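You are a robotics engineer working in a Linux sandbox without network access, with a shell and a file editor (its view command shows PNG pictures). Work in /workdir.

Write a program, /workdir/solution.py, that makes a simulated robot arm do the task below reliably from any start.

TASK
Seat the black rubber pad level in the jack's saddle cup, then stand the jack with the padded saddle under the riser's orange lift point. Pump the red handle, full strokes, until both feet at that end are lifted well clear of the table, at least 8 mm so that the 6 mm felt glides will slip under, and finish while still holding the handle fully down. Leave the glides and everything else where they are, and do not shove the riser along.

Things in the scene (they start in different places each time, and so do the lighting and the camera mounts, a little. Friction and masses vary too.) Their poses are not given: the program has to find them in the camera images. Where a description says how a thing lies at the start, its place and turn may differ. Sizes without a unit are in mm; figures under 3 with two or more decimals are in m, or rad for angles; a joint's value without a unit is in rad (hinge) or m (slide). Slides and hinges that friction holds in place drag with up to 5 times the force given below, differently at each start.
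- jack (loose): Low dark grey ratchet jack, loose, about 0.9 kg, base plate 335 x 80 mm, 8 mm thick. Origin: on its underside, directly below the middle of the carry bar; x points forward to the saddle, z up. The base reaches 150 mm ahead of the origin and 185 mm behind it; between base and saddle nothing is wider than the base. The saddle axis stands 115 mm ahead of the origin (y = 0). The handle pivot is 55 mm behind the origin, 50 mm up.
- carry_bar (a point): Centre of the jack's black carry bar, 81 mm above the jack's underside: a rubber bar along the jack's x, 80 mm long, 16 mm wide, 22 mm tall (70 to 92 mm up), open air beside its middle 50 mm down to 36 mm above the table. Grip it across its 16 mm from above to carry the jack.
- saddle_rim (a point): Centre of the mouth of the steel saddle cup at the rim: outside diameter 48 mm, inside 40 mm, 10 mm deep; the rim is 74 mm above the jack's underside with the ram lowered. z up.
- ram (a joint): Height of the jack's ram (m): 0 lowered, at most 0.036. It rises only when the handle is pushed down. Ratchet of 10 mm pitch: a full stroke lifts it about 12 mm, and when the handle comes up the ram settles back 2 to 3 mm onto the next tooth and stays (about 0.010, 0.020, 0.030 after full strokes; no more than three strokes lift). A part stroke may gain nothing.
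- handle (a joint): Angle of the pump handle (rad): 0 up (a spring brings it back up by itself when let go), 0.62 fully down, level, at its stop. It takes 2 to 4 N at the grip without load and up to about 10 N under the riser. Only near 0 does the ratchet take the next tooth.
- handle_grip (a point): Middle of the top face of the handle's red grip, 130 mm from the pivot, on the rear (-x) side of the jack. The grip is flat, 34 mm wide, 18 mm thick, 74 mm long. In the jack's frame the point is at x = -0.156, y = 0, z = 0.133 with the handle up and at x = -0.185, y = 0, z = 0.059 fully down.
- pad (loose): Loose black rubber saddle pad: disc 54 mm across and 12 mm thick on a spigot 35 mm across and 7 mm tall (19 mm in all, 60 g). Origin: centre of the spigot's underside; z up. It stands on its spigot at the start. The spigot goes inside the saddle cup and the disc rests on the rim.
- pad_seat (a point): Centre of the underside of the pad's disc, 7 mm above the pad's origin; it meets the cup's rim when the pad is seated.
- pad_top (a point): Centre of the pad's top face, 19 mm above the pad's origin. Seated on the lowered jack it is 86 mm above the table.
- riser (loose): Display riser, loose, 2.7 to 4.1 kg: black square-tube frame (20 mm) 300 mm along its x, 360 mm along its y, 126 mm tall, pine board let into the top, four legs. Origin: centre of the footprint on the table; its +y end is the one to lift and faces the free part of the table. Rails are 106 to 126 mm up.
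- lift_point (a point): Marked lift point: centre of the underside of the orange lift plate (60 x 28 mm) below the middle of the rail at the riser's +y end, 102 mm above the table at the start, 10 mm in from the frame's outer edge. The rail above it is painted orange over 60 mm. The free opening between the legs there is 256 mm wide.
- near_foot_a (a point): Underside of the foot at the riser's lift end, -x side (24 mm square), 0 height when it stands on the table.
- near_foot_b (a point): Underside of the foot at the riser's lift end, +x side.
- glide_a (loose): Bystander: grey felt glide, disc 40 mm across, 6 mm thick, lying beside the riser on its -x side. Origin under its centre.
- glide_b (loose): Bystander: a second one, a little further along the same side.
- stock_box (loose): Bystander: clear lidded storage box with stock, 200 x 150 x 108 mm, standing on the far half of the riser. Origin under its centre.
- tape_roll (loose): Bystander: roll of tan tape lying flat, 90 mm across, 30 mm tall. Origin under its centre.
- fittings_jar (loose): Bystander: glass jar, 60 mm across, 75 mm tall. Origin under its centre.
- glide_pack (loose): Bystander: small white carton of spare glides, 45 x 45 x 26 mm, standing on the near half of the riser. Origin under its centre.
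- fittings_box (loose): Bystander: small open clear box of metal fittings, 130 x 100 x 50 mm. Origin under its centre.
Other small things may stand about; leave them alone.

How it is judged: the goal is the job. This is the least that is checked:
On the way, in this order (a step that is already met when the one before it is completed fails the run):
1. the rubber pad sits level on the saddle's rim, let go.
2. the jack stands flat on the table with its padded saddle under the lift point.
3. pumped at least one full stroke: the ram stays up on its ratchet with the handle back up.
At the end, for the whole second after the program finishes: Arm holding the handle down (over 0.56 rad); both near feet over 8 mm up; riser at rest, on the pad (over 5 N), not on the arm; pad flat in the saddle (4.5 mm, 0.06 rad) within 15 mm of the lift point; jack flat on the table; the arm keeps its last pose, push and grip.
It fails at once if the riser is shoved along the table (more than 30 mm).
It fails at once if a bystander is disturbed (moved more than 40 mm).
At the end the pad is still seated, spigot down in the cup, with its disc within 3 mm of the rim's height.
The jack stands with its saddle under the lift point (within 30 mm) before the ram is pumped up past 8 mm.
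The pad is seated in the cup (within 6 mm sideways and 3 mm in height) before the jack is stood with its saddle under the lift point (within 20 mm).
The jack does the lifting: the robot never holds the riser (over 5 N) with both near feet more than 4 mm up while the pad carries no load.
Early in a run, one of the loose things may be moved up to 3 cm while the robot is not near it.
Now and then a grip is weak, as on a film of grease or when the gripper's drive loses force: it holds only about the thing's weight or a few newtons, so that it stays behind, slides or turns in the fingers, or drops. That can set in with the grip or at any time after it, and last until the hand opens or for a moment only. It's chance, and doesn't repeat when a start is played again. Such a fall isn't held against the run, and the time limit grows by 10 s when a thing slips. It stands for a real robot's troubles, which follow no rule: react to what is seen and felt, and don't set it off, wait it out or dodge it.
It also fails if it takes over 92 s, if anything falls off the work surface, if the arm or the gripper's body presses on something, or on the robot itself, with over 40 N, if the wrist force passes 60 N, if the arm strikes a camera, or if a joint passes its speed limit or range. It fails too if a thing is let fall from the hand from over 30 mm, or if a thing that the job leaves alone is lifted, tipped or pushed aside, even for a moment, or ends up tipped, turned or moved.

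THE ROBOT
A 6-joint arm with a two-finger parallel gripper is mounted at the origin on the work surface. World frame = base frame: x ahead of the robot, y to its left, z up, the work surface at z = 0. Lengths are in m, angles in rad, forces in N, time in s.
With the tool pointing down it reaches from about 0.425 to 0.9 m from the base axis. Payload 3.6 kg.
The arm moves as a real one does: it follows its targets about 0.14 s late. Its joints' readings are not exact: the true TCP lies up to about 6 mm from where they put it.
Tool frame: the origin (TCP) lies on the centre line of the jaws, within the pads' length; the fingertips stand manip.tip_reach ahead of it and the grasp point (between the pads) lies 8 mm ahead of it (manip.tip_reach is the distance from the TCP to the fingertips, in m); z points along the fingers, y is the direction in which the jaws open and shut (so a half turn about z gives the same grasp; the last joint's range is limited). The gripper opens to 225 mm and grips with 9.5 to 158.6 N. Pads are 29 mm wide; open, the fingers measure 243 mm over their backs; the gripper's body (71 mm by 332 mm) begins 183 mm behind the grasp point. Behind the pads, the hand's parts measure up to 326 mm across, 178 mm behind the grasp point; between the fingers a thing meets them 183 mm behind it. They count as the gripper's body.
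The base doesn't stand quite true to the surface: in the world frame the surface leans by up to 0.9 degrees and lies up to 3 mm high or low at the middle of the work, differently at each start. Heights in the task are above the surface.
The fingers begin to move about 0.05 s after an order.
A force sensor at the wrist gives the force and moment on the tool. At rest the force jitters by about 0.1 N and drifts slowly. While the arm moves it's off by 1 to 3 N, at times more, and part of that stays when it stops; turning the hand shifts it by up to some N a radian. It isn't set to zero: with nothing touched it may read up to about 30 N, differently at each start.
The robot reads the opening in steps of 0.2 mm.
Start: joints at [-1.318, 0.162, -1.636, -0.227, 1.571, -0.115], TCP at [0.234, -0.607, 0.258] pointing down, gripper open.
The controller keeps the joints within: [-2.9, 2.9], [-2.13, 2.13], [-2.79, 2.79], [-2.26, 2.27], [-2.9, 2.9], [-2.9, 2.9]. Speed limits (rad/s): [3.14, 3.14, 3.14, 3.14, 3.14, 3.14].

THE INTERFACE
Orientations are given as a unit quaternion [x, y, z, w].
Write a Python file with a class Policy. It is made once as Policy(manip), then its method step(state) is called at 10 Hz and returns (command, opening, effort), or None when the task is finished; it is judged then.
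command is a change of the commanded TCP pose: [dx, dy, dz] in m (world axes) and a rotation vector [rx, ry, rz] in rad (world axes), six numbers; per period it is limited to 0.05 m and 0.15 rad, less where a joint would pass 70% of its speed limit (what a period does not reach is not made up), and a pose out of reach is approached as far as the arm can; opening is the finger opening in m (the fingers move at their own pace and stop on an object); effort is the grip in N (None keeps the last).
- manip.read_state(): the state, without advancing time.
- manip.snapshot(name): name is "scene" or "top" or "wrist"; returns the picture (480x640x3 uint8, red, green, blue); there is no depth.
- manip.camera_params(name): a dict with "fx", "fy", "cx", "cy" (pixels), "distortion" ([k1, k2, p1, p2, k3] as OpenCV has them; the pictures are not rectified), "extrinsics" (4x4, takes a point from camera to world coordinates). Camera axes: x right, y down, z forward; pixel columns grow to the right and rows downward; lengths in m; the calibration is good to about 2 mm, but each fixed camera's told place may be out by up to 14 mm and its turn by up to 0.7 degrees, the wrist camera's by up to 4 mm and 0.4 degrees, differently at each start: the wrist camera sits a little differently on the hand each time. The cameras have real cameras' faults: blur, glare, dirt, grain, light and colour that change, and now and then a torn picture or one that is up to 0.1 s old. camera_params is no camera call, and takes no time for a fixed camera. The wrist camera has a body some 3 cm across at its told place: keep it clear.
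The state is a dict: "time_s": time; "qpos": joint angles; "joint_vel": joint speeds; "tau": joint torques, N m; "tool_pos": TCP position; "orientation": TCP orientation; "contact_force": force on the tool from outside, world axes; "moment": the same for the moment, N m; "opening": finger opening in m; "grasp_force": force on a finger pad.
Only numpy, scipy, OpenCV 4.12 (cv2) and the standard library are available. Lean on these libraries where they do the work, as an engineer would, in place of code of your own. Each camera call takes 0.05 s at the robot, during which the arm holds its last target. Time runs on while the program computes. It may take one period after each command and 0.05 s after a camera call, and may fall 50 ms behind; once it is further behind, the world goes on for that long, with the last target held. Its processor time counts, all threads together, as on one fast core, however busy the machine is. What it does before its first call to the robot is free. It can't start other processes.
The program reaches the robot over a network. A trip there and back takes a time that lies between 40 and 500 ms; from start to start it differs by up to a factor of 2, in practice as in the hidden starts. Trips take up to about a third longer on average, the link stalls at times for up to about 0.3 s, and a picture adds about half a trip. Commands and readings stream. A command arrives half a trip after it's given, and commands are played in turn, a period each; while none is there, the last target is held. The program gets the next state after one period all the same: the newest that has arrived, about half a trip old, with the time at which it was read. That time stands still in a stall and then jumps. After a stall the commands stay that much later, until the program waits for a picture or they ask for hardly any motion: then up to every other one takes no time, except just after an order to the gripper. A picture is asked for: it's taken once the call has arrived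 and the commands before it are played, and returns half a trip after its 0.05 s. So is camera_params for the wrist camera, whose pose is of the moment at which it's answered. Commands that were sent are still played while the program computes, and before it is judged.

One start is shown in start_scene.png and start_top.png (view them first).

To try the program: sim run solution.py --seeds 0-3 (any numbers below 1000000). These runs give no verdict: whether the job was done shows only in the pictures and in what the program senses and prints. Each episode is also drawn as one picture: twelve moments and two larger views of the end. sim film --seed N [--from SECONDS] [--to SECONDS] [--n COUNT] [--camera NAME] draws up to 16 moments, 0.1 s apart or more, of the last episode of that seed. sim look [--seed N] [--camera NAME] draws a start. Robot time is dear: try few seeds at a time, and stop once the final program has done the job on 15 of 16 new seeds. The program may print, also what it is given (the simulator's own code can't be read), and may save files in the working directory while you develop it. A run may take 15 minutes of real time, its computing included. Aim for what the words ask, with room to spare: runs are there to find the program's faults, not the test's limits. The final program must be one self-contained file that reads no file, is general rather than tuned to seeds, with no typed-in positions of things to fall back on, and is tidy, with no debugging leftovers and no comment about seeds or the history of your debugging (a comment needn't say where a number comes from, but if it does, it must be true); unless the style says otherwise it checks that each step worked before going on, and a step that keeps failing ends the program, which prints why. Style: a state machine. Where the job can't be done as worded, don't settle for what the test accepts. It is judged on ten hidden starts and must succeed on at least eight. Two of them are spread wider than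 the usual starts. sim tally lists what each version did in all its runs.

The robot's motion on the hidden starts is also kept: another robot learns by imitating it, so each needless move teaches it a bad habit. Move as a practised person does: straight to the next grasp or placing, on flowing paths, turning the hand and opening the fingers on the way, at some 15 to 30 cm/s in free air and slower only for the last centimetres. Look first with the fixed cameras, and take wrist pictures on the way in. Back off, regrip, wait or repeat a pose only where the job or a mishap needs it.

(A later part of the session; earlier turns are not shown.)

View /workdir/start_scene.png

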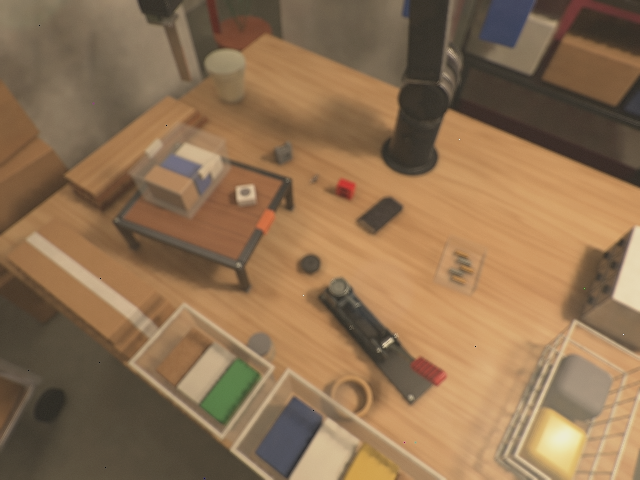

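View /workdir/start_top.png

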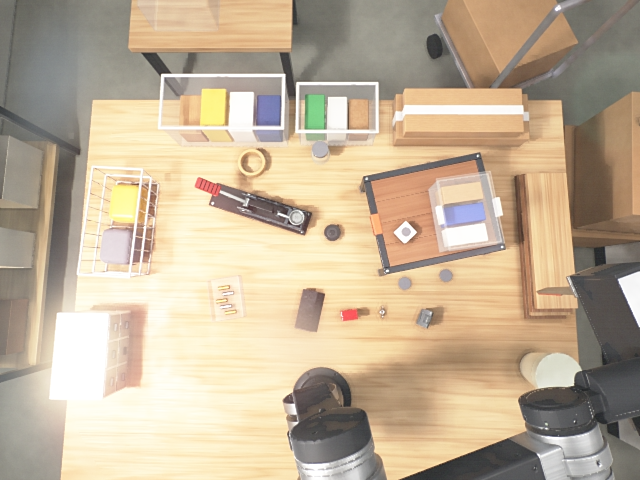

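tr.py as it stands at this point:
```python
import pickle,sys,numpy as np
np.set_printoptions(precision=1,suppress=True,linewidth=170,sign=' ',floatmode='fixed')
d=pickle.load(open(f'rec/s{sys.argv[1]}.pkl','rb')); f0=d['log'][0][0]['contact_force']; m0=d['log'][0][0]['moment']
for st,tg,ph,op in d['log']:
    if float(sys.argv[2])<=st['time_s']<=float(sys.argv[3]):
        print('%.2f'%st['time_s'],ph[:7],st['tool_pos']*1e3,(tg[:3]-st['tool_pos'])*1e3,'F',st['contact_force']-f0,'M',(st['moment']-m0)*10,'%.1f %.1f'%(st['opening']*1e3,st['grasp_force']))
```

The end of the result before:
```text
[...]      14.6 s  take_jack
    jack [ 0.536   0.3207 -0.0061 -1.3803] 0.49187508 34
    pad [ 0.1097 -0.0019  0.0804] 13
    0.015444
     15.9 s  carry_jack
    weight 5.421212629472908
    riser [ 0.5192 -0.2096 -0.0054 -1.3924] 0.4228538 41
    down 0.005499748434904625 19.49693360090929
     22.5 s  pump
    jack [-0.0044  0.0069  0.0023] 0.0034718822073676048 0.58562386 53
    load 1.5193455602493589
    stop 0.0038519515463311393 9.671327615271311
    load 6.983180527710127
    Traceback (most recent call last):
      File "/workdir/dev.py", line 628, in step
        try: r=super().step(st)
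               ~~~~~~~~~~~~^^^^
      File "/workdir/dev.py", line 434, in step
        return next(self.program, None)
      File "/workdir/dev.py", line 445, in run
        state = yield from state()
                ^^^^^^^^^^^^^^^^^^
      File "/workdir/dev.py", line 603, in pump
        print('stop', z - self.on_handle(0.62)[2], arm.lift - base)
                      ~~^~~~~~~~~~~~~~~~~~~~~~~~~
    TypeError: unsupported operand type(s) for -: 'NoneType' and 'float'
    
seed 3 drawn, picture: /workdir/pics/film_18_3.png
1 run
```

```bash
cd /workdir; python3 tr.py 3 6.8 8.8; echo; python3 tr.py 3 11.5 33
cat > sh.py <<'E'
import pickle,sys,cv2,numpy as np
d=pickle.load(open(f'rec/s{sys.argv[1]}.pkl','rb'))
ims=[cv2.putText(p['im'][...,::-1].copy(),'%s %.1f'%(p['phase'],p['st']['time_s']),(5,470),0,.6,(0,255,255),1) for p in d['pics'][3:]][:12]
while len(ims)%3: ims.append(0*ims[0])
cv2.imwrite('z.png',np.vstack([np.hstack(ims[i:i+3]) for i in range(0,len(ims),3)]))
E
python3 sh.py 3
```

View /workdir/z.png

```text
6.87 take_pa [525.2 -60.3  16.4] [-0.1  0.3 -1.3] F [-0.1 -0.0  0.2] M [-0.1  0.1  0.0] 82.0 0.0
6.97 take_pa [525.2 -60.3  16.2] [-0.1  0.3 -1.3] F [-0.1  0.0  0.2] M [ 0.1  0.3 -0.1] 82.0 0.0
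7.07 take_pa [525.2 -60.3  15.9] [-0.1  0.3 -1.3] F [-0.3 -0.3  0.4] M [ 0.0  0.3  0.1] 82.0 0.0
7.17 take_pa [525.2 -60.3  15.7] [-0.1  0.3 -1.3] F [-0.2 -0.3  0.1] M [-0.1  0.0 -0.1] 82.0 0.0
7.27 take_pa [525.2 -60.3  15.4] [-0.1  0.3 -1.3] F [-0.0 -0.2  0.2] M [ 0.1  0.1 -0.2] 82.0 0.0
7.37 take_pa [525.2 -60.3  15.2] [-0.1  0.3 -1.3] F [-0.1 -0.2  0.1] M [ 0.0  0.3 -0.1] 82.0 0.0
7.47 take_pa [525.2 -60.3  14.9] [-0.1  0.3 -1.3] F [-0.5 -0.1  0.6] M [ 0.3  0.5 -0.1] 82.0 0.4
7.57 take_pa [525.3 -60.3  14.8] [-0.2  0.3  0.0] F [-7.1  1.2 10.2] M [  6.8  20.0   1.4] 82.0 5.3
7.67 take_pa [525.3 -60.3  14.8] [-0.2  0.3  1.2] F [-12.8   2.7  18.7] M [ 12.8  36.7   2.4] 82.0 9.4
7.77 take_pa [525.3 -60.3  14.8] [-0.2  0.3  3.6] F [-13.0   2.9  19.4] M [ 13.7  37.4   2.6] 81.8 9.8
7.87 take_pa [525.3 -60.3  14.7] [-0.2  0.3  5.9] F [-13.0   2.8  19.4] M [ 13.7  37.2   2.5] 81.8 9.8
7.97 take_pa [525.2 -60.3  14.8] [-0.1  0.2  7.0] F [ 2.4 -0.7  6.3] M [ -0.2 -10.6  -0.5] 82.0 3.1
8.07 take_pa [523.3 -59.8  15.0] [ 1.8 -0.3  6.8] F [ 1.1 -0.6  0.7] M [-0.7 -2.9 -0.4] 82.0 0.3
8.17 take_pa [520.9 -59.2  15.9] [ 4.2 -0.9  5.9] F [-2.0  0.0 -1.9] M [ 0.4  2.6 -0.1] 82.0 0.0
8.27 take_pa [521.9 -59.4  18.5] [ 3.2 -0.6  3.4] F [-0.1 -0.2  0.4] M [-0.2 -0.3  0.1] 82.0 0.0
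8.37 take_pa [523.4 -59.8  20.3] [ 1.8 -0.2  1.5] F [-0.3 -0.1  0.8] M [ 0.4  0.5 -0.1] 75.6 0.0
8.47 take_pa [524.2 -60.0  21.3] [ 0.9 -0.0  0.6] F [-0.3  0.1  0.4] M [ 0.3  0.6 -0.2] 63.0 0.0
8.57 seat_pa [524.6 -60.1  21.8] [ 0.5  0.1  3.1] F [-0.0 -0.2 -1.0] M [-0.0 -0.2 -0.1] 53.7 12.0

11.54 seat_pa [ 553.5  224.0  125.0] [  0.2 -10.5 -16.8] F [-0.4 -0.2 -0.6] M [-0.1  0.4 -0.2] 53.7 12.0
11.64 seat_pa [ 553.6  219.2  119.4] [  0.2  -6.0 -15.5] F [ 0.2 -0.7 -0.8] M [-0.4  0.3 -0.2] 53.7 12.0
11.74 seat_pa [ 553.8  215.7  114.1] [  0.0  -2.5 -13.1] F [ 0.1 -0.1 -1.1] M [-0.6  0.1  0.0] 53.7 12.0
11.84 seat_pa [ 553.8  213.8  109.0] [-0.1 -0.6 -9.3] F [-0.0 -0.2 -1.4] M [-0.6  0.1  0.0] 53.7 12.0
11.94 seat_pa [ 553.8  213.1  104.8] [-0.0  0.1 -5.2] F [ 0.1  0.2 -1.1] M [-0.2  0.2 -0.1] 53.7 12.0
12.04 seat_pa [ 553.7  212.9  101.9] [ 0.0  0.3 -3.4] F [-0.2 -0.1 -1.3] M [-0.2  0.2 -0.0] 53.7 12.0
12.14 seat_pa [ 553.8  212.9  100.6] [-0.0  0.3 -3.0] F [ 0.1 -0.1 -1.0] M [ 0.0  0.1 -0.2] 53.7 12.0
12.24 seat_pa [ 553.9  213.0  100.0] [-0.1  0.2 -3.5] F [ 0.0 -0.2 -0.5] M [-0.1  0.1 -0.1] 53.7 12.0
12.34 seat_pa [ 553.9  213.0   99.2] [-0.1  0.2 -3.6] F [-0.1 -0.4 -0.6] M [-0.1  0.0 -0.1] 53.7 12.0
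12.44 seat_pa [ 553.9  213.0   98.2] [-0.1  0.2 -3.6] F [-0.0 -0.3 -0.6] M [-0.1  0.3  0.0] 53.7 12.0
12.54 seat_pa [ 553.8  213.0   97.1] [-0.1  0.2 -3.6] F [-0.1  0.1 -0.7] M [-0.1  0.2 -0.3] 53.7 12.0
12.64 seat_pa [ 553.8  212.9   96.1] [-0.1  0.2 -3.6] F [ 0.2 -0.3 -0.8] M [-0.0  0.0 -0.2] 53.7 12.0
12.74 seat_pa [ 553.9  213.0   95.2] [-0.1  0.2 -3.6] F [-0.6  0.5  0.4] M [ 2.0  1.3 -0.1] 53.7 12.0
12.84 seat_pa [ 554.2  213.1   94.5] [-0.4  0.1  0.0] F [-1.8  3.0  4.1] M [ 9.7  5.5 -0.3] 53.7 12.0
12.94 seat_pa [ 554.3  213.1   93.7] [-0.5  0.1  0.9] F [ 1.2  0.4  0.0] M [ 4.7 -0.6 -0.0] 53.7 12.0
13.04 seat_pa [ 553.7  213.0   92.7] [ 0.1  0.2  1.8] F [-0.0  2.0  0.2] M [ 7.0  1.3 -0.2] 53.7 12.0
13.14 seat_pa [ 553.7  212.9   92.7] [ 0.1  0.3  1.9] F [ 0.4 -0.3 -0.5] M [-0.5 -1.2  0.0] 59.0 0.0
13.24 seat_pa [ 553.2  212.8   92.3] [ 0.6  0.4  5.2] F [-0.5 -0.2 -0.3] M [-0.0  0.3 -0.1] 68.3 0.0
13.34 seat_pa [ 552.3  212.6   91.7] [  1.5   0.8  14.6] F [-0.3 -0.2 -0.1] M [-0.1  0.1  0.1] 69.7 0.0
13.44 seat_pa [ 551.3  212.3   91.6] [  1.9   4.3  26.4] F [ 0.1 -0.1 -0.9] M [-0.2  0.1 -0.1] 69.9 0.0
13.54 seat_pa [ 550.7  212.2   95.0] [  0.9  13.7  31.4] F [-0.9 -0.3 -2.9] M [-0.1  0.3 -0.1] 70.1 0.0
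13.64 seat_pa [ 552.1  212.5  104.3] [-3.0 28.3 24.6] F [ 0.4 -0.3 -0.6] M [-0.1 -0.1 -0.0] 70.1 0.0
13.74 seat_pa [ 553.2  214.4  115.4] [-7.1 44.2 13.1] F [ 0.2 -2.6  1.0] M [-2.6 -0.7 -0.1] 70.1 0.0
13.84 seat_pa [ 552.4  222.8  123.8] [-9.2 53.5  4.2] F [ 0.3 -2.5  1.1] M [-2.2 -0.5 -0.2] 70.1 0.0
13.94 seat_pa [ 550.2  237.4  128.6] [-10.0  56.7  -0.9] F [-0.3 -1.1 -0.9] M [-1.4  0.1 -0.0] 70.1 0.0
14.04 seat_pa [ 548.2  255.4  132.4] [-10.6  54.6  -5.1] F [-0.8  0.4  1.9] M [-0.2  0.0 -0.0] 70.1 0.0
14.14 seat_pa [ 544.7  273.6  131.7] [-9.0 47.7 -4.7] F [-1.4 -0.2  0.4] M [-0.0  0.5 -0.1] 70.1 0.0
14.24 seat_pa [ 541.3  291.3  130.1] [-6.5 35.3 -3.2] F [-0.5 -0.1 -1.1] M [ 0.4  0.5 -0.1] 70.1 0.0
14.34 seat_pa [ 538.4  307.0  128.9] [-3.8 20.9 -2.0] F [ 0.1  0.9 -0.6] M [ 1.2  0.6 -0.2] 70.1 0.0
14.44 seat_pa [ 536.3  318.4  128.1] [-1.7  9.5 -1.2] F [-0.3  1.5 -0.5] M [ 1.7  0.5 -0.0] 70.1 0.0
14.54 seat_pa [ 535.2  324.5  127.7] [-0.6  3.3 -0.8] F [-0.5  1.2 -0.3] M [ 1.4  0.5 -0.0] 70.1 0.0
14.64 take_ja [ 534.9  326.7  127.5] [-0.0 -0.1 -3.2] F [-0.6  0.1 -0.4] M [ 0.7  0.4 -0.1] 70.1 0.0
14.90 take_ja [ 534.9  327.2  127.4] [ 0.5 -2.9 -9.9] F [-0.6 -0.2 -0.4] M [-0.2  0.2  0.0] 70.1 0.0
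15.00 take_ja [ 534.8  327.1  127.0] [  1.0  -5.2 -19.8] F [-0.6 -0.4  0.5] M [-0.5  0.9 -0.3] 63.6 0.0
15.10 take_ja [ 535.5  327.5  125.5] [  0.5  -6.7 -29.1] F [ 0.4 -0.4  2.2] M [-0.3 -0.4 -0.2] 51.1 0.0
15.20 take_ja [ 536.7  326.9  119.9] [ -0.7  -6.1 -31.2] F [ 0.2  0.4  2.1] M [ 0.6 -0.1 -0.2] 46.5 0.0
15.30 take_ja [ 536.3  324.1  109.2] [ -0.3  -3.4 -24.7] F [-0.3 -1.1 -0.3] M [-0.8  0.4  0.0] 46.1 0.0
15.40 take_ja [ 536.1  322.4   98.7] [ -0.1  -1.7 -15.5] F [ 0.2  0.0 -1.2] M [-0.5  0.1 -0.1] 45.9 0.0
15.50 take_ja [ 536.0  321.5   90.7] [-0.0 -0.8 -7.5] F [ 0.4  0.0 -1.0] M [-0.0  0.2 -0.0] 45.9 0.0
15.60 take_ja [ 536.0  320.9   86.0] [ 0.0 -0.2 -2.9] F [-0.1  0.1 -1.2] M [-0.2  0.2 -0.1] 45.9 0.0
15.70 take_ja [ 536.1  320.6   84.3] [-0.1  0.1 -1.1] F [ 0.5 -0.8  0.2] M [-0.9  0.6 -0.1] 39.6 0.0
15.80 take_ja [ 536.2  320.7   84.0] [-0.2  0.1 -0.8] F [ 0.3 -0.5  0.6] M [-0.5  0.9 -0.3] 26.9 0.0
15.90 carry_j [ 536.1  320.6   83.9] [-0.1  0.1 -0.0] F [ 1.3 -1.0 -4.1] M [-0.6 -6.8 -0.2] 15.4 80.5
16.00 carry_j [ 536.1  320.7   83.8] [-0.1  0.1  2.0] F [-0.1 -1.2 -2.5] M [-3.1  0.0 -0.2] 15.4 80.0
16.10 carry_j [ 536.1  320.7   83.8] [-0.2 -2.9  4.6] F [ 0.0 -1.0 -2.5] M [-2.9 -0.1 -0.3] 15.4 80.0
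16.20 carry_j [ 536.1  320.7   83.8] [ -0.4 -11.9   6.4] F [-0.2 -1.2 -2.4] M [-3.2 -0.2 -0.1] 15.4 80.0
16.30 carry_j [ 536.0  320.3   83.8] [ -0.8 -26.6   6.8] F [ 1.5  3.4  1.4] M [10.6 -7.0  0.2] 15.4 80.0
16.40 carry_j [ 535.2  316.5   84.9] [ -0.5 -40.7   5.4] F [ -0.6   1.3 -10.6] M [ 4.9  0.9 -0.3] 15.4 80.0
16.50 carry_j [ 535.6  308.1   88.0] [ -1.5 -50.4   2.0] F [ 0.5  2.3 -8.3] M [ 5.7 -1.9  0.1] 15.4 80.0
16.60 carry_j [ 534.3  293.8   88.9] [ -0.8 -54.0   0.7] F [ 0.1  1.8 -8.6] M [ 3.9 -1.4 -0.1] 15.4 80.0
16.70 carry_j [ 532.4  276.3   88.4] [  0.5 -54.5   0.9] F [-0.7 -0.9 -9.8] M [ 0.9  1.5 -0.1] 15.4 80.0
16.80 carry_j [ 533.0  258.8   89.3] [ -0.6 -55.0  -0.3] F [  0.8   0.3 -10.0] M [ 1.5 -1.1 -0.1] 15.4 80.0
16.90 carry_j [ 533.1  241.1   89.6] [ -1.2 -55.3  -1.0] F [-0.0  0.7 -9.6] M [ 1.2 -0.4 -0.2] 15.4 80.0
17.00 carry_j [ 532.7  223.2   89.5] [ -1.4 -55.4  -1.3] F [ 0.3 -0.2 -9.4] M [ 1.0 -0.2 -0.0] 15.4 80.0
17.10 carry_j [ 532.3  205.3   89.3] [ -1.5 -55.5  -1.3] F [ 0.4  0.5 -9.2] M [ 1.3 -0.3 -0.0] 15.4 80.0
17.20 carry_j [ 531.7  187.4   88.9] [ -1.5 -55.5  -1.3] F [ 0.5  0.4 -9.7] M [ 1.1 -0.1 -0.1] 15.4 80.0
17.30 carry_j [ 531.1  169.4   88.6] [ -1.5 -55.5  -1.3] F [  0.4  -0.4 -10.2] M [ 1.1 -0.0  0.0] 15.4 80.0
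17.40 carry_j [ 530.5  151.4   88.3] [ -1.5 -55.6  -1.4] F [  0.2  -0.4 -10.3] M [ 1.3 -0.1 -0.1] 15.4 80.0
17.50 carry_j [ 529.9  133.5   88.0] [ -1.4 -55.6  -1.4] F [  0.2  -0.4 -10.1] M [ 1.3 -0.4 -0.2] 15.4 80.0
17.60 carry_j [ 529.4  115.5   87.6] [ -1.4 -55.6  -1.4] F [-0.0  0.3 -9.5] M [ 1.2 -0.3 -0.2] 15.4 80.0
17.70 carry_j [ 528.8   97.6   87.3] [ -1.4 -55.7  -1.4] F [ 1.3  0.4 -9.1] M [ 1.2 -0.4 -0.0] 15.4 80.0
17.80 carry_j [ 528.2   79.6   86.9] [ -1.4 -55.7  -1.4] F [ 0.5  0.1 -8.8] M [ 1.1 -0.3 -0.2] 15.4 80.0
17.90 carry_j [ 527.7   61.7   86.6] [ -1.4 -55.7  -1.4] F [-0.6 -0.5 -9.9] M [ 1.2 -0.3 -0.0] 15.4 80.0
18.00 carry_j [ 527.1   43.7   86.3] [ -1.3 -54.6  -1.3] F [ 0.7 -0.2 -9.3] M [ 1.2 -0.2 -0.1] 15.4 80.0
18.10 carry_j [ 526.5   25.8   85.9] [ -1.2 -51.2  -1.1] F [-1.1 -0.1 -9.4] M [ 1.1 -0.4 -0.1] 15.4 80.0
18.20 carry_j [ 526.0    8.0   85.6] [ -1.0 -45.2  -0.9] F [ 0.5 -1.0 -9.6] M [ 0.7 -0.4 -0.1] 15.4 80.0
18.30 carry_j [525.4  -8.7  85.3] [ -0.8 -38.8  -0.6] F [ 0.7  0.2 -9.4] M [-0.0 -0.2 -0.1] 15.4 80.0
18.40 carry_j [525.1 -23.3  85.3] [ -0.8 -34.1  -0.7] F [-0.1 -1.2 -9.6] M [-0.7 -0.6 -0.0] 15.4 80.0
18.50 carry_j [524.6 -35.5  85.5] [ -0.6 -31.9  -0.8] F [ 1.0 -0.8 -9.2] M [ 0.1 -0.5 -0.2] 15.4 80.0
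18.60 carry_j [523.8 -46.0  85.5] [ -0.1 -29.6  -0.8] F [ 0.5  0.2 -9.5] M [ 1.0 -0.2 -0.1] 15.4 80.0
18.70 carry_j [522.9 -55.9  85.5] [  0.7 -24.6  -0.8] F [ -0.3   0.5 -10.0] M [ 1.3 -0.4 -0.1] 15.4 80.0
18.80 carry_j [521.6 -65.2  84.9] [  2.0 -16.9  -0.2] F [ -1.4   0.0 -11.1] M [ 1.2  3.3  0.0] 15.4 80.0
18.90 carry_j [522.1 -73.4  84.9] [ 1.5 -8.7 -0.3] F [ 0.4 -1.2 -9.5] M [-0.7 -0.5  0.0] 15.4 80.0
19.00 carry_j [522.8 -79.2  85.2] [ 0.8 -2.9 -0.5] F [ 0.1 -1.6 -9.5] M [-1.9 -0.3  0.0] 15.4 80.0
19.10 carry_j [523.3 -81.7  85.3] [ 0.3 -1.3 -0.8] F [ 0.3 -0.9 -9.5] M [ 0.0 -0.3 -0.1] 15.4 80.0
19.41 carry_j [523.8 -82.5  85.4] [-0.5 -2.9 -1.5] F [ 0.3 -0.6 -8.0] M [ 0.5  0.3  0.1] 15.8 12.0
19.51 carry_j [523.8 -82.6  85.4] [-0.7 -6.5 -2.4] F [ 0.2 -0.8 -9.0] M [ 0.3  0.6 -0.2] 15.8 12.0
19.61 carry_j [523.5 -83.6  84.9] [-0.6 -8.9 -2.7] F [ 0.3  0.1 -8.8] M [ 1.5 -1.1  0.0] 15.8 12.0
19.71 carry_j [522.7 -85.8  83.9] [ 0.1 -8.4 -2.1] F [ 0.3  0.3 -9.3] M [ 1.8 -0.6  0.2] 15.8 12.0
19.81 carry_j [522.6 -89.1  83.1] [ 0.1 -5.5 -1.5] F [ 0.8 -0.4 -9.2] M [ 1.2 -0.9 -0.1] 15.8 12.0
19.91 carry_j [523.0 -92.3  82.8] [-0.2 -2.3 -1.9] F [ 0.1 -0.2 -9.1] M [ 1.5 -0.4 -0.0] 15.8 12.0
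20.01 carry_j [523.1 -94.3  82.6] [-0.3 -0.4 -2.5] F [ 0.1  0.1 -8.7] M [ 2.3 -0.5  0.2] 15.8 12.0
20.11 carry_j [523.4 -95.0  82.5] [-0.6  0.3 -3.2] F [-0.3 -0.1 -9.0] M [ 2.4  0.1  0.2] 15.8 12.0
20.21 carry_j [524.1 -95.4  82.4] [-1.3  0.7 -3.9] F [-0.7 -0.0 -7.1] M [ 3.0  1.4  0.2] 15.8 12.0
20.31 carry_j [524.9 -95.7  82.3] [-2.1  1.0 -4.6] F [-1.7  0.2 -5.0] M [ 3.5  3.1  0.2] 15.8 12.0
20.41 carry_j [525.7 -96.0  82.2] [-2.9  1.3 -4.5] F [-2.1  0.6 -2.2] M [ 4.1  5.1  0.3] 15.8 12.0
20.51 carry_j [526.5 -96.2  82.1] [-3.8  1.5  0.0] F [-5.2  1.5 11.2] M [  7.1  16.1   0.2] 15.8 12.0
20.61 carry_j [527.0 -96.4  82.1] [-4.3  1.7  0.0] F [-5.8  2.0 15.4] M [  8.6  20.6   0.4] 15.8 12.0
20.71 carry_j [527.1 -96.4  82.1] [-4.3  1.7  0.0] F [-5.3  1.5 13.5] M [  7.7  18.7   0.3] 15.8 12.0
20.81 carry_j [525.2 -95.8  80.8] [-2.4  1.1  1.3] F [ 0.8 -0.7 -2.2] M [-0.3 -0.8 -0.1] 22.4 0.0
20.91 carry_j [523.5 -95.2  80.4] [-0.7  0.5  1.7] F [ 0.4 -0.5 -1.0] M [-0.3 -0.5  0.0] 34.8 0.0
21.01 carry_j [522.9 -95.0  80.9] [-0.1  0.3  1.2] F [ 0.4 -0.4 -0.8] M [-0.2 -0.5 -0.0] 48.3 0.0
21.11 carry_j [522.7 -94.9  81.5] [ 0.1  0.3  3.7] F [-0.0 -0.1 -0.1] M [ 0.2  0.2  0.0] 58.2 0.0
21.21 carry_j [522.6 -94.9  81.9] [  0.2   0.6  12.2] F [ 0.3 -0.2 -0.1] M [ 0.1  0.1 -0.2] 59.8 0.0
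21.31 carry_j [521.8 -94.7  82.3] [  1.1   5.0  26.1] F [ 0.5 -0.3 -0.1] M [-0.1 -0.5 -0.1] 60.0 0.0
21.41 carry_j [520.9 -94.3  85.4] [  2.5  17.4  39.2] F [-0.1  0.0 -1.8] M [ 0.2  0.4  0.0] 60.0 0.0
21.51 carry_j [521.3 -94.5  94.7] [  2.6  37.8  45.0] F [-0.2 -1.8 -0.8] M [-2.8  0.4 -0.1] 60.0 0.0
21.61 carry_j [521.8 -90.2 108.2] [  2.9  57.1  45.5] F [-0.4 -2.1 -0.7] M [-2.2  0.1  0.1] 60.0 0.0
21.71 carry_j [522.5 -78.3 123.6] [  2.8  67.3  41.2] F [ 0.5 -1.9  0.7] M [-2.3 -0.0 -0.1] 60.0 0.0
21.81 carry_j [523.4 -59.5 138.6] [  2.6  68.8  33.1] F [ 0.5 -1.6  0.6] M [-1.3 -0.1 -0.2] 60.0 0.0
21.91 carry_j [524.3 -37.5 152.3] [  2.2  63.0  22.6] F [ 0.2  0.3  0.2] M [-0.1 -0.1 -0.2] 60.0 0.0
22.01 carry_j [525.1 -15.7 163.2] [  1.7  51.2  12.8] F [ 0.1  0.7  0.7] M [ 0.6 -0.1 -0.1] 60.0 0.0
22.11 carry_j [ 525.7    4.0  170.4] [  1.2  35.6   6.1] F [ 0.5 -0.3  0.6] M [ 0.9  0.1 -0.1] 60.0 0.0
22.21 carry_j [ 526.1   19.9  174.1] [  0.8  20.4   2.4] F [ 0.1  0.8  0.4] M [ 1.3  0.1 -0.1] 60.0 0.0
22.31 carry_j [ 526.5   30.9  175.8] [ 0.5  9.4  0.7] F [-0.3  1.5  0.3] M [ 1.8 -0.1 -0.1] 60.0 0.0
22.41 carry_j [ 526.7   36.6  176.8] [ 0.2  3.7 -0.3] F [-0.3  1.1  0.3] M [ 1.4  0.2 -0.2] 60.0 0.0
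22.51 pump [ 526.9   38.7  177.2] [ 0.3  2.0 -1.3] F [-0.3  0.3  0.1] M [ 0.4  0.2  0.1] 60.0 0.0
22.98 pump [ 527.1   39.9  177.5] [ 0.7  2.1 -3.7] F [ 0.2 -0.1  0.1] M [ 0.1  0.1 -0.0] 60.0 0.0
23.07 pump [ 527.1   40.0  177.5] [ 1.8  4.2 -7.1] F [-0.0 -0.0  0.4] M [ 0.0  0.6 -0.0] 54.4 0.0
23.18 pump [ 527.0   40.5  177.5] [  3.0   6.3 -11.1] F [-0.2 -0.4  0.4] M [-0.2  0.8 -0.1] 42.2 0.0
23.27 pump [ 527.9   41.8  176.7] [  3.4   7.7 -14.4] F [-0.3 -0.2  0.2] M [-0.2  1.4  0.0] 28.7 0.0
23.38 pump [ 531.5   43.6  175.5] [  1.0   8.2 -16.9] F [ 1.4 -0.7  2.4] M [-0.1 -0.6 -0.2] 15.2 0.0
23.48 pump [ 532.3   46.1  170.6] [  1.0   7.4 -14.6] F [ 0.4  0.0 -0.1] M [-0.0  0.3  0.0] 3.2 0.0
23.57 pump [ 532.5   48.8  165.1] [  1.2   5.6 -10.4] F [ 0.1 -0.1 -0.7] M [ 0.1  0.3 -0.2] 0.4 0.0
23.68 pump [ 533.0   51.1  160.6] [ 0.8  3.5 -6.2] F [-0.1  0.2 -0.3] M [ 0.1  0.1 -0.0] 0.4 0.0
23.77 pump [ 533.4   52.9  157.5] [ 0.3  1.9 -4.7] F [ 0.1  0.0 -0.2] M [ 0.1  0.2 -0.2] 0.4 0.0
23.88 pump [ 533.7   53.8  155.8] [ 0.1  2.4 -7.5] F [-0.1  0.2 -0.1] M [ 0.2  0.2  0.0] 0.4 0.0
23.98 pump [ 533.9   54.2  154.9] [ -0.0   5.2 -14.0] F [-0.2 -0.1  0.5] M [-0.0  0.0  0.0] 0.4 0.0
24.07 pump [ 534.1   54.7  153.1] [ -0.1   9.5 -20.7] F [ 0.4 -0.2  0.4] M [-0.4  0.1 -0.1] 0.4 0.0
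24.18 pump [ 534.3   56.1  148.9] [ -0.1  13.0 -25.2] F [ 0.1 -0.2  2.3] M [ 0.8 -0.1 -0.1] 0.4 0.5
24.27 pump [ 534.3   59.2  142.1] [ -0.1  14.3 -27.3] F [ 0.2  0.4  2.0] M [ 1.2 -0.6 -0.1] 0.4 0.6
24.38 pump [ 534.4   63.6  133.8] [ -0.0  13.6 -28.4] F [ 0.9  0.6  3.0] M [ 4.2 -1.1  0.0] 0.4 1.0
24.48 pump [ 534.6   68.3  125.2] [ -0.1  11.8 -28.9] F [ 0.9  0.6  2.7] M [ 2.9 -4.3 -0.2] 0.4 1.1
24.57 pump [ 534.8   72.5  116.4] [ -0.3   9.7 -27.8] F [ 0.9 -1.1  3.3] M [-3.5 -4.8 -0.1] 0.4 1.4
24.68 pump [ 534.8   76.2  107.1] [ -0.2   7.5 -24.3] F [ 1.8 -2.2  2.4] M [-6.4 -3.7 -0.1] 0.4 1.3
24.77 pump [ 534.6   79.1   98.0] [ -0.0   5.3 -18.5] F [ 1.0 -2.5  1.6] M [-7.5 -2.4 -0.4] 0.4 1.1
24.88 pump [ 534.5   81.4   90.2] [  0.1   3.5 -12.1] F [ 0.6 -1.9  1.2] M [-6.9 -2.1 -0.4] 0.4 0.9
24.98 pump [ 534.5   82.9   84.3] [ 0.1  2.1 -6.7] F [ 0.4 -2.0  1.3] M [-8.7 -0.9 -0.4] 0.4 1.1
25.07 pump [ 534.5   83.8   80.7] [ 0.1  1.1 -3.1] F [ 0.2 -2.5  1.3] M [-8.6 -0.1 -0.4] 0.4 1.1
25.18 pump [ 534.5   84.3   78.9] [ 0.1  0.6 -1.6] F [-0.3 -2.2  1.7] M [-8.3  1.0 -0.3] 0.4 1.1
25.27 pump [ 534.6   84.5   78.3] [ 0.0  0.4 -1.2] F [-0.5 -2.3  1.9] M [-8.2  2.1 -0.2] 0.4 1.1
25.38 pump [ 534.6   84.6   78.1] [-0.0  0.4 -1.3] F [-0.8 -2.5  2.0] M [-8.2  3.3 -0.2] 0.4 1.1
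25.48 pump [ 534.6   84.6   77.9] [-0.0  0.4 -1.3] F [-0.8 -2.4  2.2] M [-8.0  3.6 -0.1] 0.4 1.1
25.57 pump [ 534.6   84.6   77.7] [-0.0  0.3 -1.3] F [-1.2 -2.1  2.0] M [-7.1  3.8 -0.2] 0.4 1.1
25.68 pump [ 534.6   84.6   77.4] [-0.0  0.3 -1.3] F [-1.0 -2.0  2.2] M [-6.4  3.8 -0.1] 0.4 1.1
25.77 pump [ 534.6   84.6   77.2] [-0.0  0.3 -1.3] F [-1.1 -1.6  2.3] M [-5.6  4.0 -0.0] 0.4 1.1
25.88 pump [ 534.7   84.6   76.9] [-0.0  0.3 -1.3] F [-1.2 -1.5  2.2] M [-4.8  3.9 -0.2] 0.4 1.1
25.98 pump [ 534.6   84.6   76.6] [-0.0  0.3 -1.3] F [-1.0 -1.4  2.0] M [-3.8  4.1 -0.1] 0.4 1.1
26.07 pump [ 534.7   84.6   76.4] [-0.1  0.3 -1.3] F [-1.3 -1.0  2.1] M [-2.6  4.2 -0.0] 0.4 1.1
26.18 pump [ 534.6   84.7   76.1] [-0.0  0.3 -1.3] F [-0.9 -0.4  2.2] M [-1.5  4.1 -0.1] 0.4 1.2
26.27 pump [ 534.7   84.7   75.9] [-0.1  0.3 -1.3] F [-1.1 -0.1  2.2] M [-0.6  4.2 -0.0] 0.4 1.2
26.38 pump [ 534.7   84.7   75.7] [-0.1  0.3 -1.3] F [-1.0  0.0  2.3] M [ 0.7  4.2  0.1] 0.4 1.2
26.48 pump [ 534.7   84.7   75.4] [-0.1  0.3 -1.3] F [-1.2  0.5  2.4] M [ 2.0  4.2  0.1] 0.4 1.2
26.57 pump [ 534.7   84.7   75.2] [-0.1  0.3 -1.3] F [-1.1  0.8  2.3] M [ 3.5  4.2 -0.0] 0.4 1.2
26.68 pump [ 534.7   84.7   74.9] [-0.1  0.2 -1.3] F [-1.1  1.3  2.2] M [ 4.8  4.2  0.2] 0.4 1.2
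26.77 pump [ 534.7   84.7   74.7] [-0.1  0.2 -1.3] F [-1.0  1.5  2.3] M [ 6.5  4.4  0.2] 0.4 1.2
26.88 pump [ 534.7   84.7   74.4] [-0.1  0.2 -1.3] F [-0.9  1.9  2.4] M [ 7.3  3.6  0.2] 0.4 1.3
26.98 pump [ 534.7   84.7   74.2] [-0.1  0.2 -1.3] F [-0.8  1.9  2.6] M [ 7.8  3.3  0.2] 0.4 1.3
27.07 pump [ 534.7   84.7   74.0] [-0.1  0.2 -1.4] F [-1.1  2.0  3.3] M [ 8.3  3.8  0.2] 0.4 1.7
27.18 pump [ 534.8   84.7   73.8] [-0.2  0.2 -1.5] F [-1.3  1.5  4.6] M [ 6.9  5.5  0.2] 0.4 2.4
27.27 pump [ 534.9   84.7   73.7] [-0.3  0.2 -1.5] F [-2.2  1.3  6.2] M [ 5.8  7.4  0.1] 0.4 3.1
27.38 pump [ 535.0   84.7   73.5] [-0.4  0.2 -1.7] F [-2.5  0.7  7.5] M [ 4.3  8.7 -0.1] 0.4 3.8
27.48 pump [ 535.2   84.7   73.4] [-0.5  0.2  0.0] F [-3.1  0.7  8.7] M [ 3.4 10.3 -0.3] 0.4 4.5
27.57 pump [ 535.3   84.7   73.3] [-0.7 -0.1  2.6] F [-3.5  0.3  9.8] M [ 2.3 11.6 -0.4] 0.4 5.1
27.68 pump [ 535.3   84.7   73.2] [-0.8 -1.3 10.0] F [-3.6  0.3 10.3] M [ 1.9 11.6 -0.6] 0.4 5.3
27.77 pump [ 535.3   84.7   73.2] [-0.8 -3.9 22.2] F [-3.3  0.2 10.2] M [ 1.8 11.3 -0.6] 0.4 5.3
27.88 pump [ 533.5   84.7   73.4] [ 0.9 -8.1 36.3] F [ 2.5  0.4  6.2] M [ 2.5 -9.0  0.4] 0.4 3.9
27.98 pump [ 530.0   84.5   77.4] [  4.3 -13.8  46.1] F [ 0.3  0.3 -1.8] M [-0.1 -2.1 -0.1] 0.4 0.6
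28.07 pump [ 529.8   82.8   88.2] [  4.2 -18.7  48.1] F [-0.2  1.1 -0.0] M [ 4.4  1.6  0.1] 0.4 0.6
28.18 pump [ 530.1   79.1  101.6] [  3.8 -20.5  45.7] F [ 0.3  0.7  0.2] M [ 2.5  1.3 -0.1] 0.4 0.4
28.27 pump [ 530.3   73.7  115.1] [  3.5 -18.3  39.3] F [-0.1  0.2  0.4] M [ 1.1  0.3 -0.1] 0.4 0.2
28.38 pump [ 530.4   67.7  127.8] [  3.4 -13.1  29.7] F [-0.3 -0.7  1.0] M [-1.3  1.2 -0.1] 0.4 0.2
28.48 pump [ 530.5   62.4  138.6] [ 3.3 -7.8 19.6] F [-0.2 -1.3  1.0] M [-4.0  0.3 -0.1] 0.4 0.3
28.57 pump [ 530.7   58.7  146.7] [ 3.1 -3.9  9.9] F [ 0.3 -1.0  0.3] M [-3.0  0.7  0.0] 0.4 0.3
28.68 pump [ 531.8   56.6  152.7] [ 2.1 -0.4 -0.6] F [-0.5 -1.2  0.7] M [-2.8  1.0 -0.1] 0.4 0.3
28.77 pump [ 532.7   55.5  155.6] [  1.2   3.9 -10.8] F [ 0.3 -0.2  0.9] M [-0.3 -0.2 -0.1] 0.4 0.0
28.88 pump [ 532.8   55.3  155.8] [  1.2   8.9 -19.5] F [-0.1 -0.1 -0.9] M [-0.2  0.2 -0.0] 0.4 0.0
28.98 pump [ 536.2   55.2  157.0] [ -2.1  14.0 -29.4] F [ 0.8 -0.3  3.6] M [ 0.0 -0.9 -0.1] 0.4 0.0
29.07 pump [ 537.4   57.1  151.0] [ -3.1  16.4 -32.4] F [ 0.2 -0.9  1.9] M [ 0.1 -1.1  0.1] 0.4 0.5
29.18 pump [ 536.4   61.6  141.0] [ -2.0  15.5 -31.7] F [ 0.6 -0.3  1.1] M [ 0.9 -2.4 -0.1] 0.4 0.7
29.27 pump [ 535.9   66.9  131.2] [ -1.4  13.1 -30.9] F [ 1.7  0.4  2.9] M [ 3.2 -5.2 -0.4] 0.4 1.0
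29.38 pump [ 535.9   71.5  121.9] [ -1.4  10.6 -29.6] F [ 1.6  1.0  3.9] M [ 4.3 -5.1 -0.4] 0.4 1.4
29.48 pump [ 536.1   75.3  112.8] [ -1.5   8.0 -26.4] F [ 1.2  1.9  3.6] M [ 6.9 -4.0 -0.2] 0.4 1.5
29.57 pump [ 536.2   78.3  104.0] [ -1.7   5.7 -22.0] F [-0.5  1.9  7.6] M [ 5.7  1.5 -0.0] 0.4 3.6
29.68 pump [ 536.3   80.5   96.2] [ -1.8   4.1 -17.4] F [ 0.2  1.4  6.8] M [ 5.0  0.9 -0.1] 0.4 3.5
29.77 pump [ 536.4   81.9   90.0] [ -1.8   3.0 -13.0] F [ 0.2  1.1  6.4] M [ 3.5 -0.1  0.0] 0.4 3.4
29.88 pump [ 536.4   82.7   85.3] [-1.8  2.2 -8.9] F [ 0.7  0.0  6.5] M [ 1.6 -1.7 -0.1] 0.4 3.4
29.98 pump [ 536.5   83.2   82.1] [-1.9  1.7 -5.6] F [ 0.2 -0.7  6.9] M [-1.2 -0.7 -0.1] 0.4 3.5
30.07 pump [ 536.5   83.5   80.1] [-1.9  1.5 -3.6] F [ 0.3 -1.2  6.7] M [-3.3 -0.7 -0.1] 0.4 3.5
30.18 pump [ 536.5   83.6   79.2] [-1.9  1.3 -2.7] F [ 0.2 -1.6  7.0] M [-3.9 -0.3 -0.2] 0.4 3.5
30.27 pump [ 536.5   83.6   79.0] [-1.9  1.3 -2.5] F [-0.1 -1.8  7.0] M [-4.2  0.6 -0.0] 0.4 3.5
30.38 pump [ 536.5   83.6   78.9] [-1.9  1.3 -2.5] F [-0.1 -1.6  6.8] M [-4.2  0.8 -0.1] 0.4 3.5
30.48 pump [ 536.5   83.6   78.9] [-1.9  1.3 -2.5] F [-0.1 -1.8  6.9] M [-4.1  0.9 -0.2] 0.4 3.5
30.57 pump [ 536.5   83.6   78.9] [-1.9  1.3 -2.5] F [-0.3 -1.7  7.1] M [-4.2  0.9 -0.1] 0.4 3.5
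30.68 pump [ 536.5   83.6   78.9] [-1.9  1.3 -2.5] F [-0.2 -1.5  7.0] M [-4.1  1.0  0.1] 0.4 3.5
30.77 pump [ 536.5   83.6   78.9] [-1.9  1.3 -2.5] F [-0.1 -1.7  7.1] M [-4.1  0.9 -0.1] 0.4 3.5
30.88 pump [ 536.5   83.6   78.9] [-1.9  1.3 -2.5] F [-0.1 -1.6  7.0] M [-4.2  0.9 -0.1] 0.4 3.5
30.98 pump [ 536.5   83.6   78.9] [-1.9  1.3 -2.5] F [-0.1 -1.6  7.1] M [-4.0  1.0  0.0] 0.4 3.5
31.07 pump [ 536.5   83.6   78.9] [-1.9  1.3 -2.5] F [-0.1 -1.7  7.0] M [-4.1  0.9 -0.2] 0.4 3.5
31.18 pump [ 536.5   83.6   78.9] [-1.9  1.3 -2.5] F [-0.2 -1.6  7.0] M [-4.2  0.9 -0.0] 0.4 3.5
31.27 pump [ 536.5   83.6   78.9] [-1.9  1.3 -2.5] F [-0.1 -1.7  7.1] M [-4.0  0.9  0.1] 0.4 3.5
31.38 pump [ 536.5   83.6   78.9] [-1.9  1.3 -2.5] F [-0.2 -1.6  7.1] M [-4.1  1.0 -0.1] 0.4 3.5
31.48 pump [ 536.5   83.6   78.9] [-1.9  1.3 -2.5] F [-0.2 -1.6  7.0] M [-4.1  0.8  0.0] 0.4 3.5
31.57 pump [ 536.5   83.6   78.9] [-1.9  1.3 -2.5] F [-0.0 -1.6  7.0] M [-4.0  0.9 -0.1] 0.4 3.5
31.68 pump [ 536.5   83.6   78.9] [-1.9  1.3 -2.5] F [-0.1 -1.5  6.9] M [-4.1  1.0 -0.0] 0.4 3.5
31.77 pump [ 536.5   83.6   78.9] [-1.9  1.3 -2.5] F [-0.2 -1.6  7.0] M [-4.3  0.9 -0.1] 0.4 3.5
31.88 pump [ 536.5   83.6   78.9] [-1.9  1.3 -2.5] F [-0.0 -1.6  7.0] M [-4.1  0.9 -0.2] 0.4 3.5
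31.98 pump [ 536.5   83.6   78.9] [-1.9  1.3 -2.5] F [-0.0 -1.4  7.0] M [-4.0  0.9  0.0] 0.4 3.5
32.08 pump [ 536.5   83.6   78.9] [-1.9  1.3 -2.5] F [-0.1 -1.4  7.0] M [-4.1  0.8 -0.2] 0.4 3.5
32.17 pump [ 536.5   83.6   78.9] [-1.9  1.3 -2.5] F [-0.2 -1.7  7.0] M [-4.1  1.0 -0.3] 0.4 3.5
32.27 pump [ 536.5   83.6   78.9] [-1.9  1.3 -2.5] F [-0.3 -1.7  7.0] M [-4.0  0.8 -0.1] 0.4 3.5
32.38 pump [ 536.5   83.6   78.9] [-1.9  1.3 -2.5] F [-0.3 -1.7  7.1] M [-4.1  0.9 -0.1] 0.4 3.5
32.48 pump [ 536.5   83.6   78.9] [-1.9  1.3 -2.5] F [-0.1 -1.7  7.2] M [-4.1  0.8 -0.0] 0.4 3.5
32.58 pump [ 536.5   83.6   78.9] [-1.9  1.3 -2.5] F [-0.1 -1.8  7.2] M [-4.1  0.9 -0.1] 0.4 3.5
32.67 pump [ 536.5   83.6   78.9] [-1.9  1.3 -2.5] F [-0.0 -1.6  7.0] M [-4.1  0.9 -0.2] 0.4 3.5
32.77 pump [ 536.5   83.6   78.9] [-1.9  1.3 -2.5] F [-0.2 -1.5  7.0] M [-4.2  1.0 -0.0] 0.4 3.5
32.88 pump [ 536.5   83.6   78.9] [-1.9  1.3 -2.5] F [-0.2 -1.5  7.2] M [-3.9  0.9 -0.1] 0.4 3.5
32.98 pump [ 536.5   83.6   78.9] [-1.9  1.3 -2.5] F [-0.1 -1.7  6.9] M [-4.1  1.0 -0.1] 0.4 3.5
```

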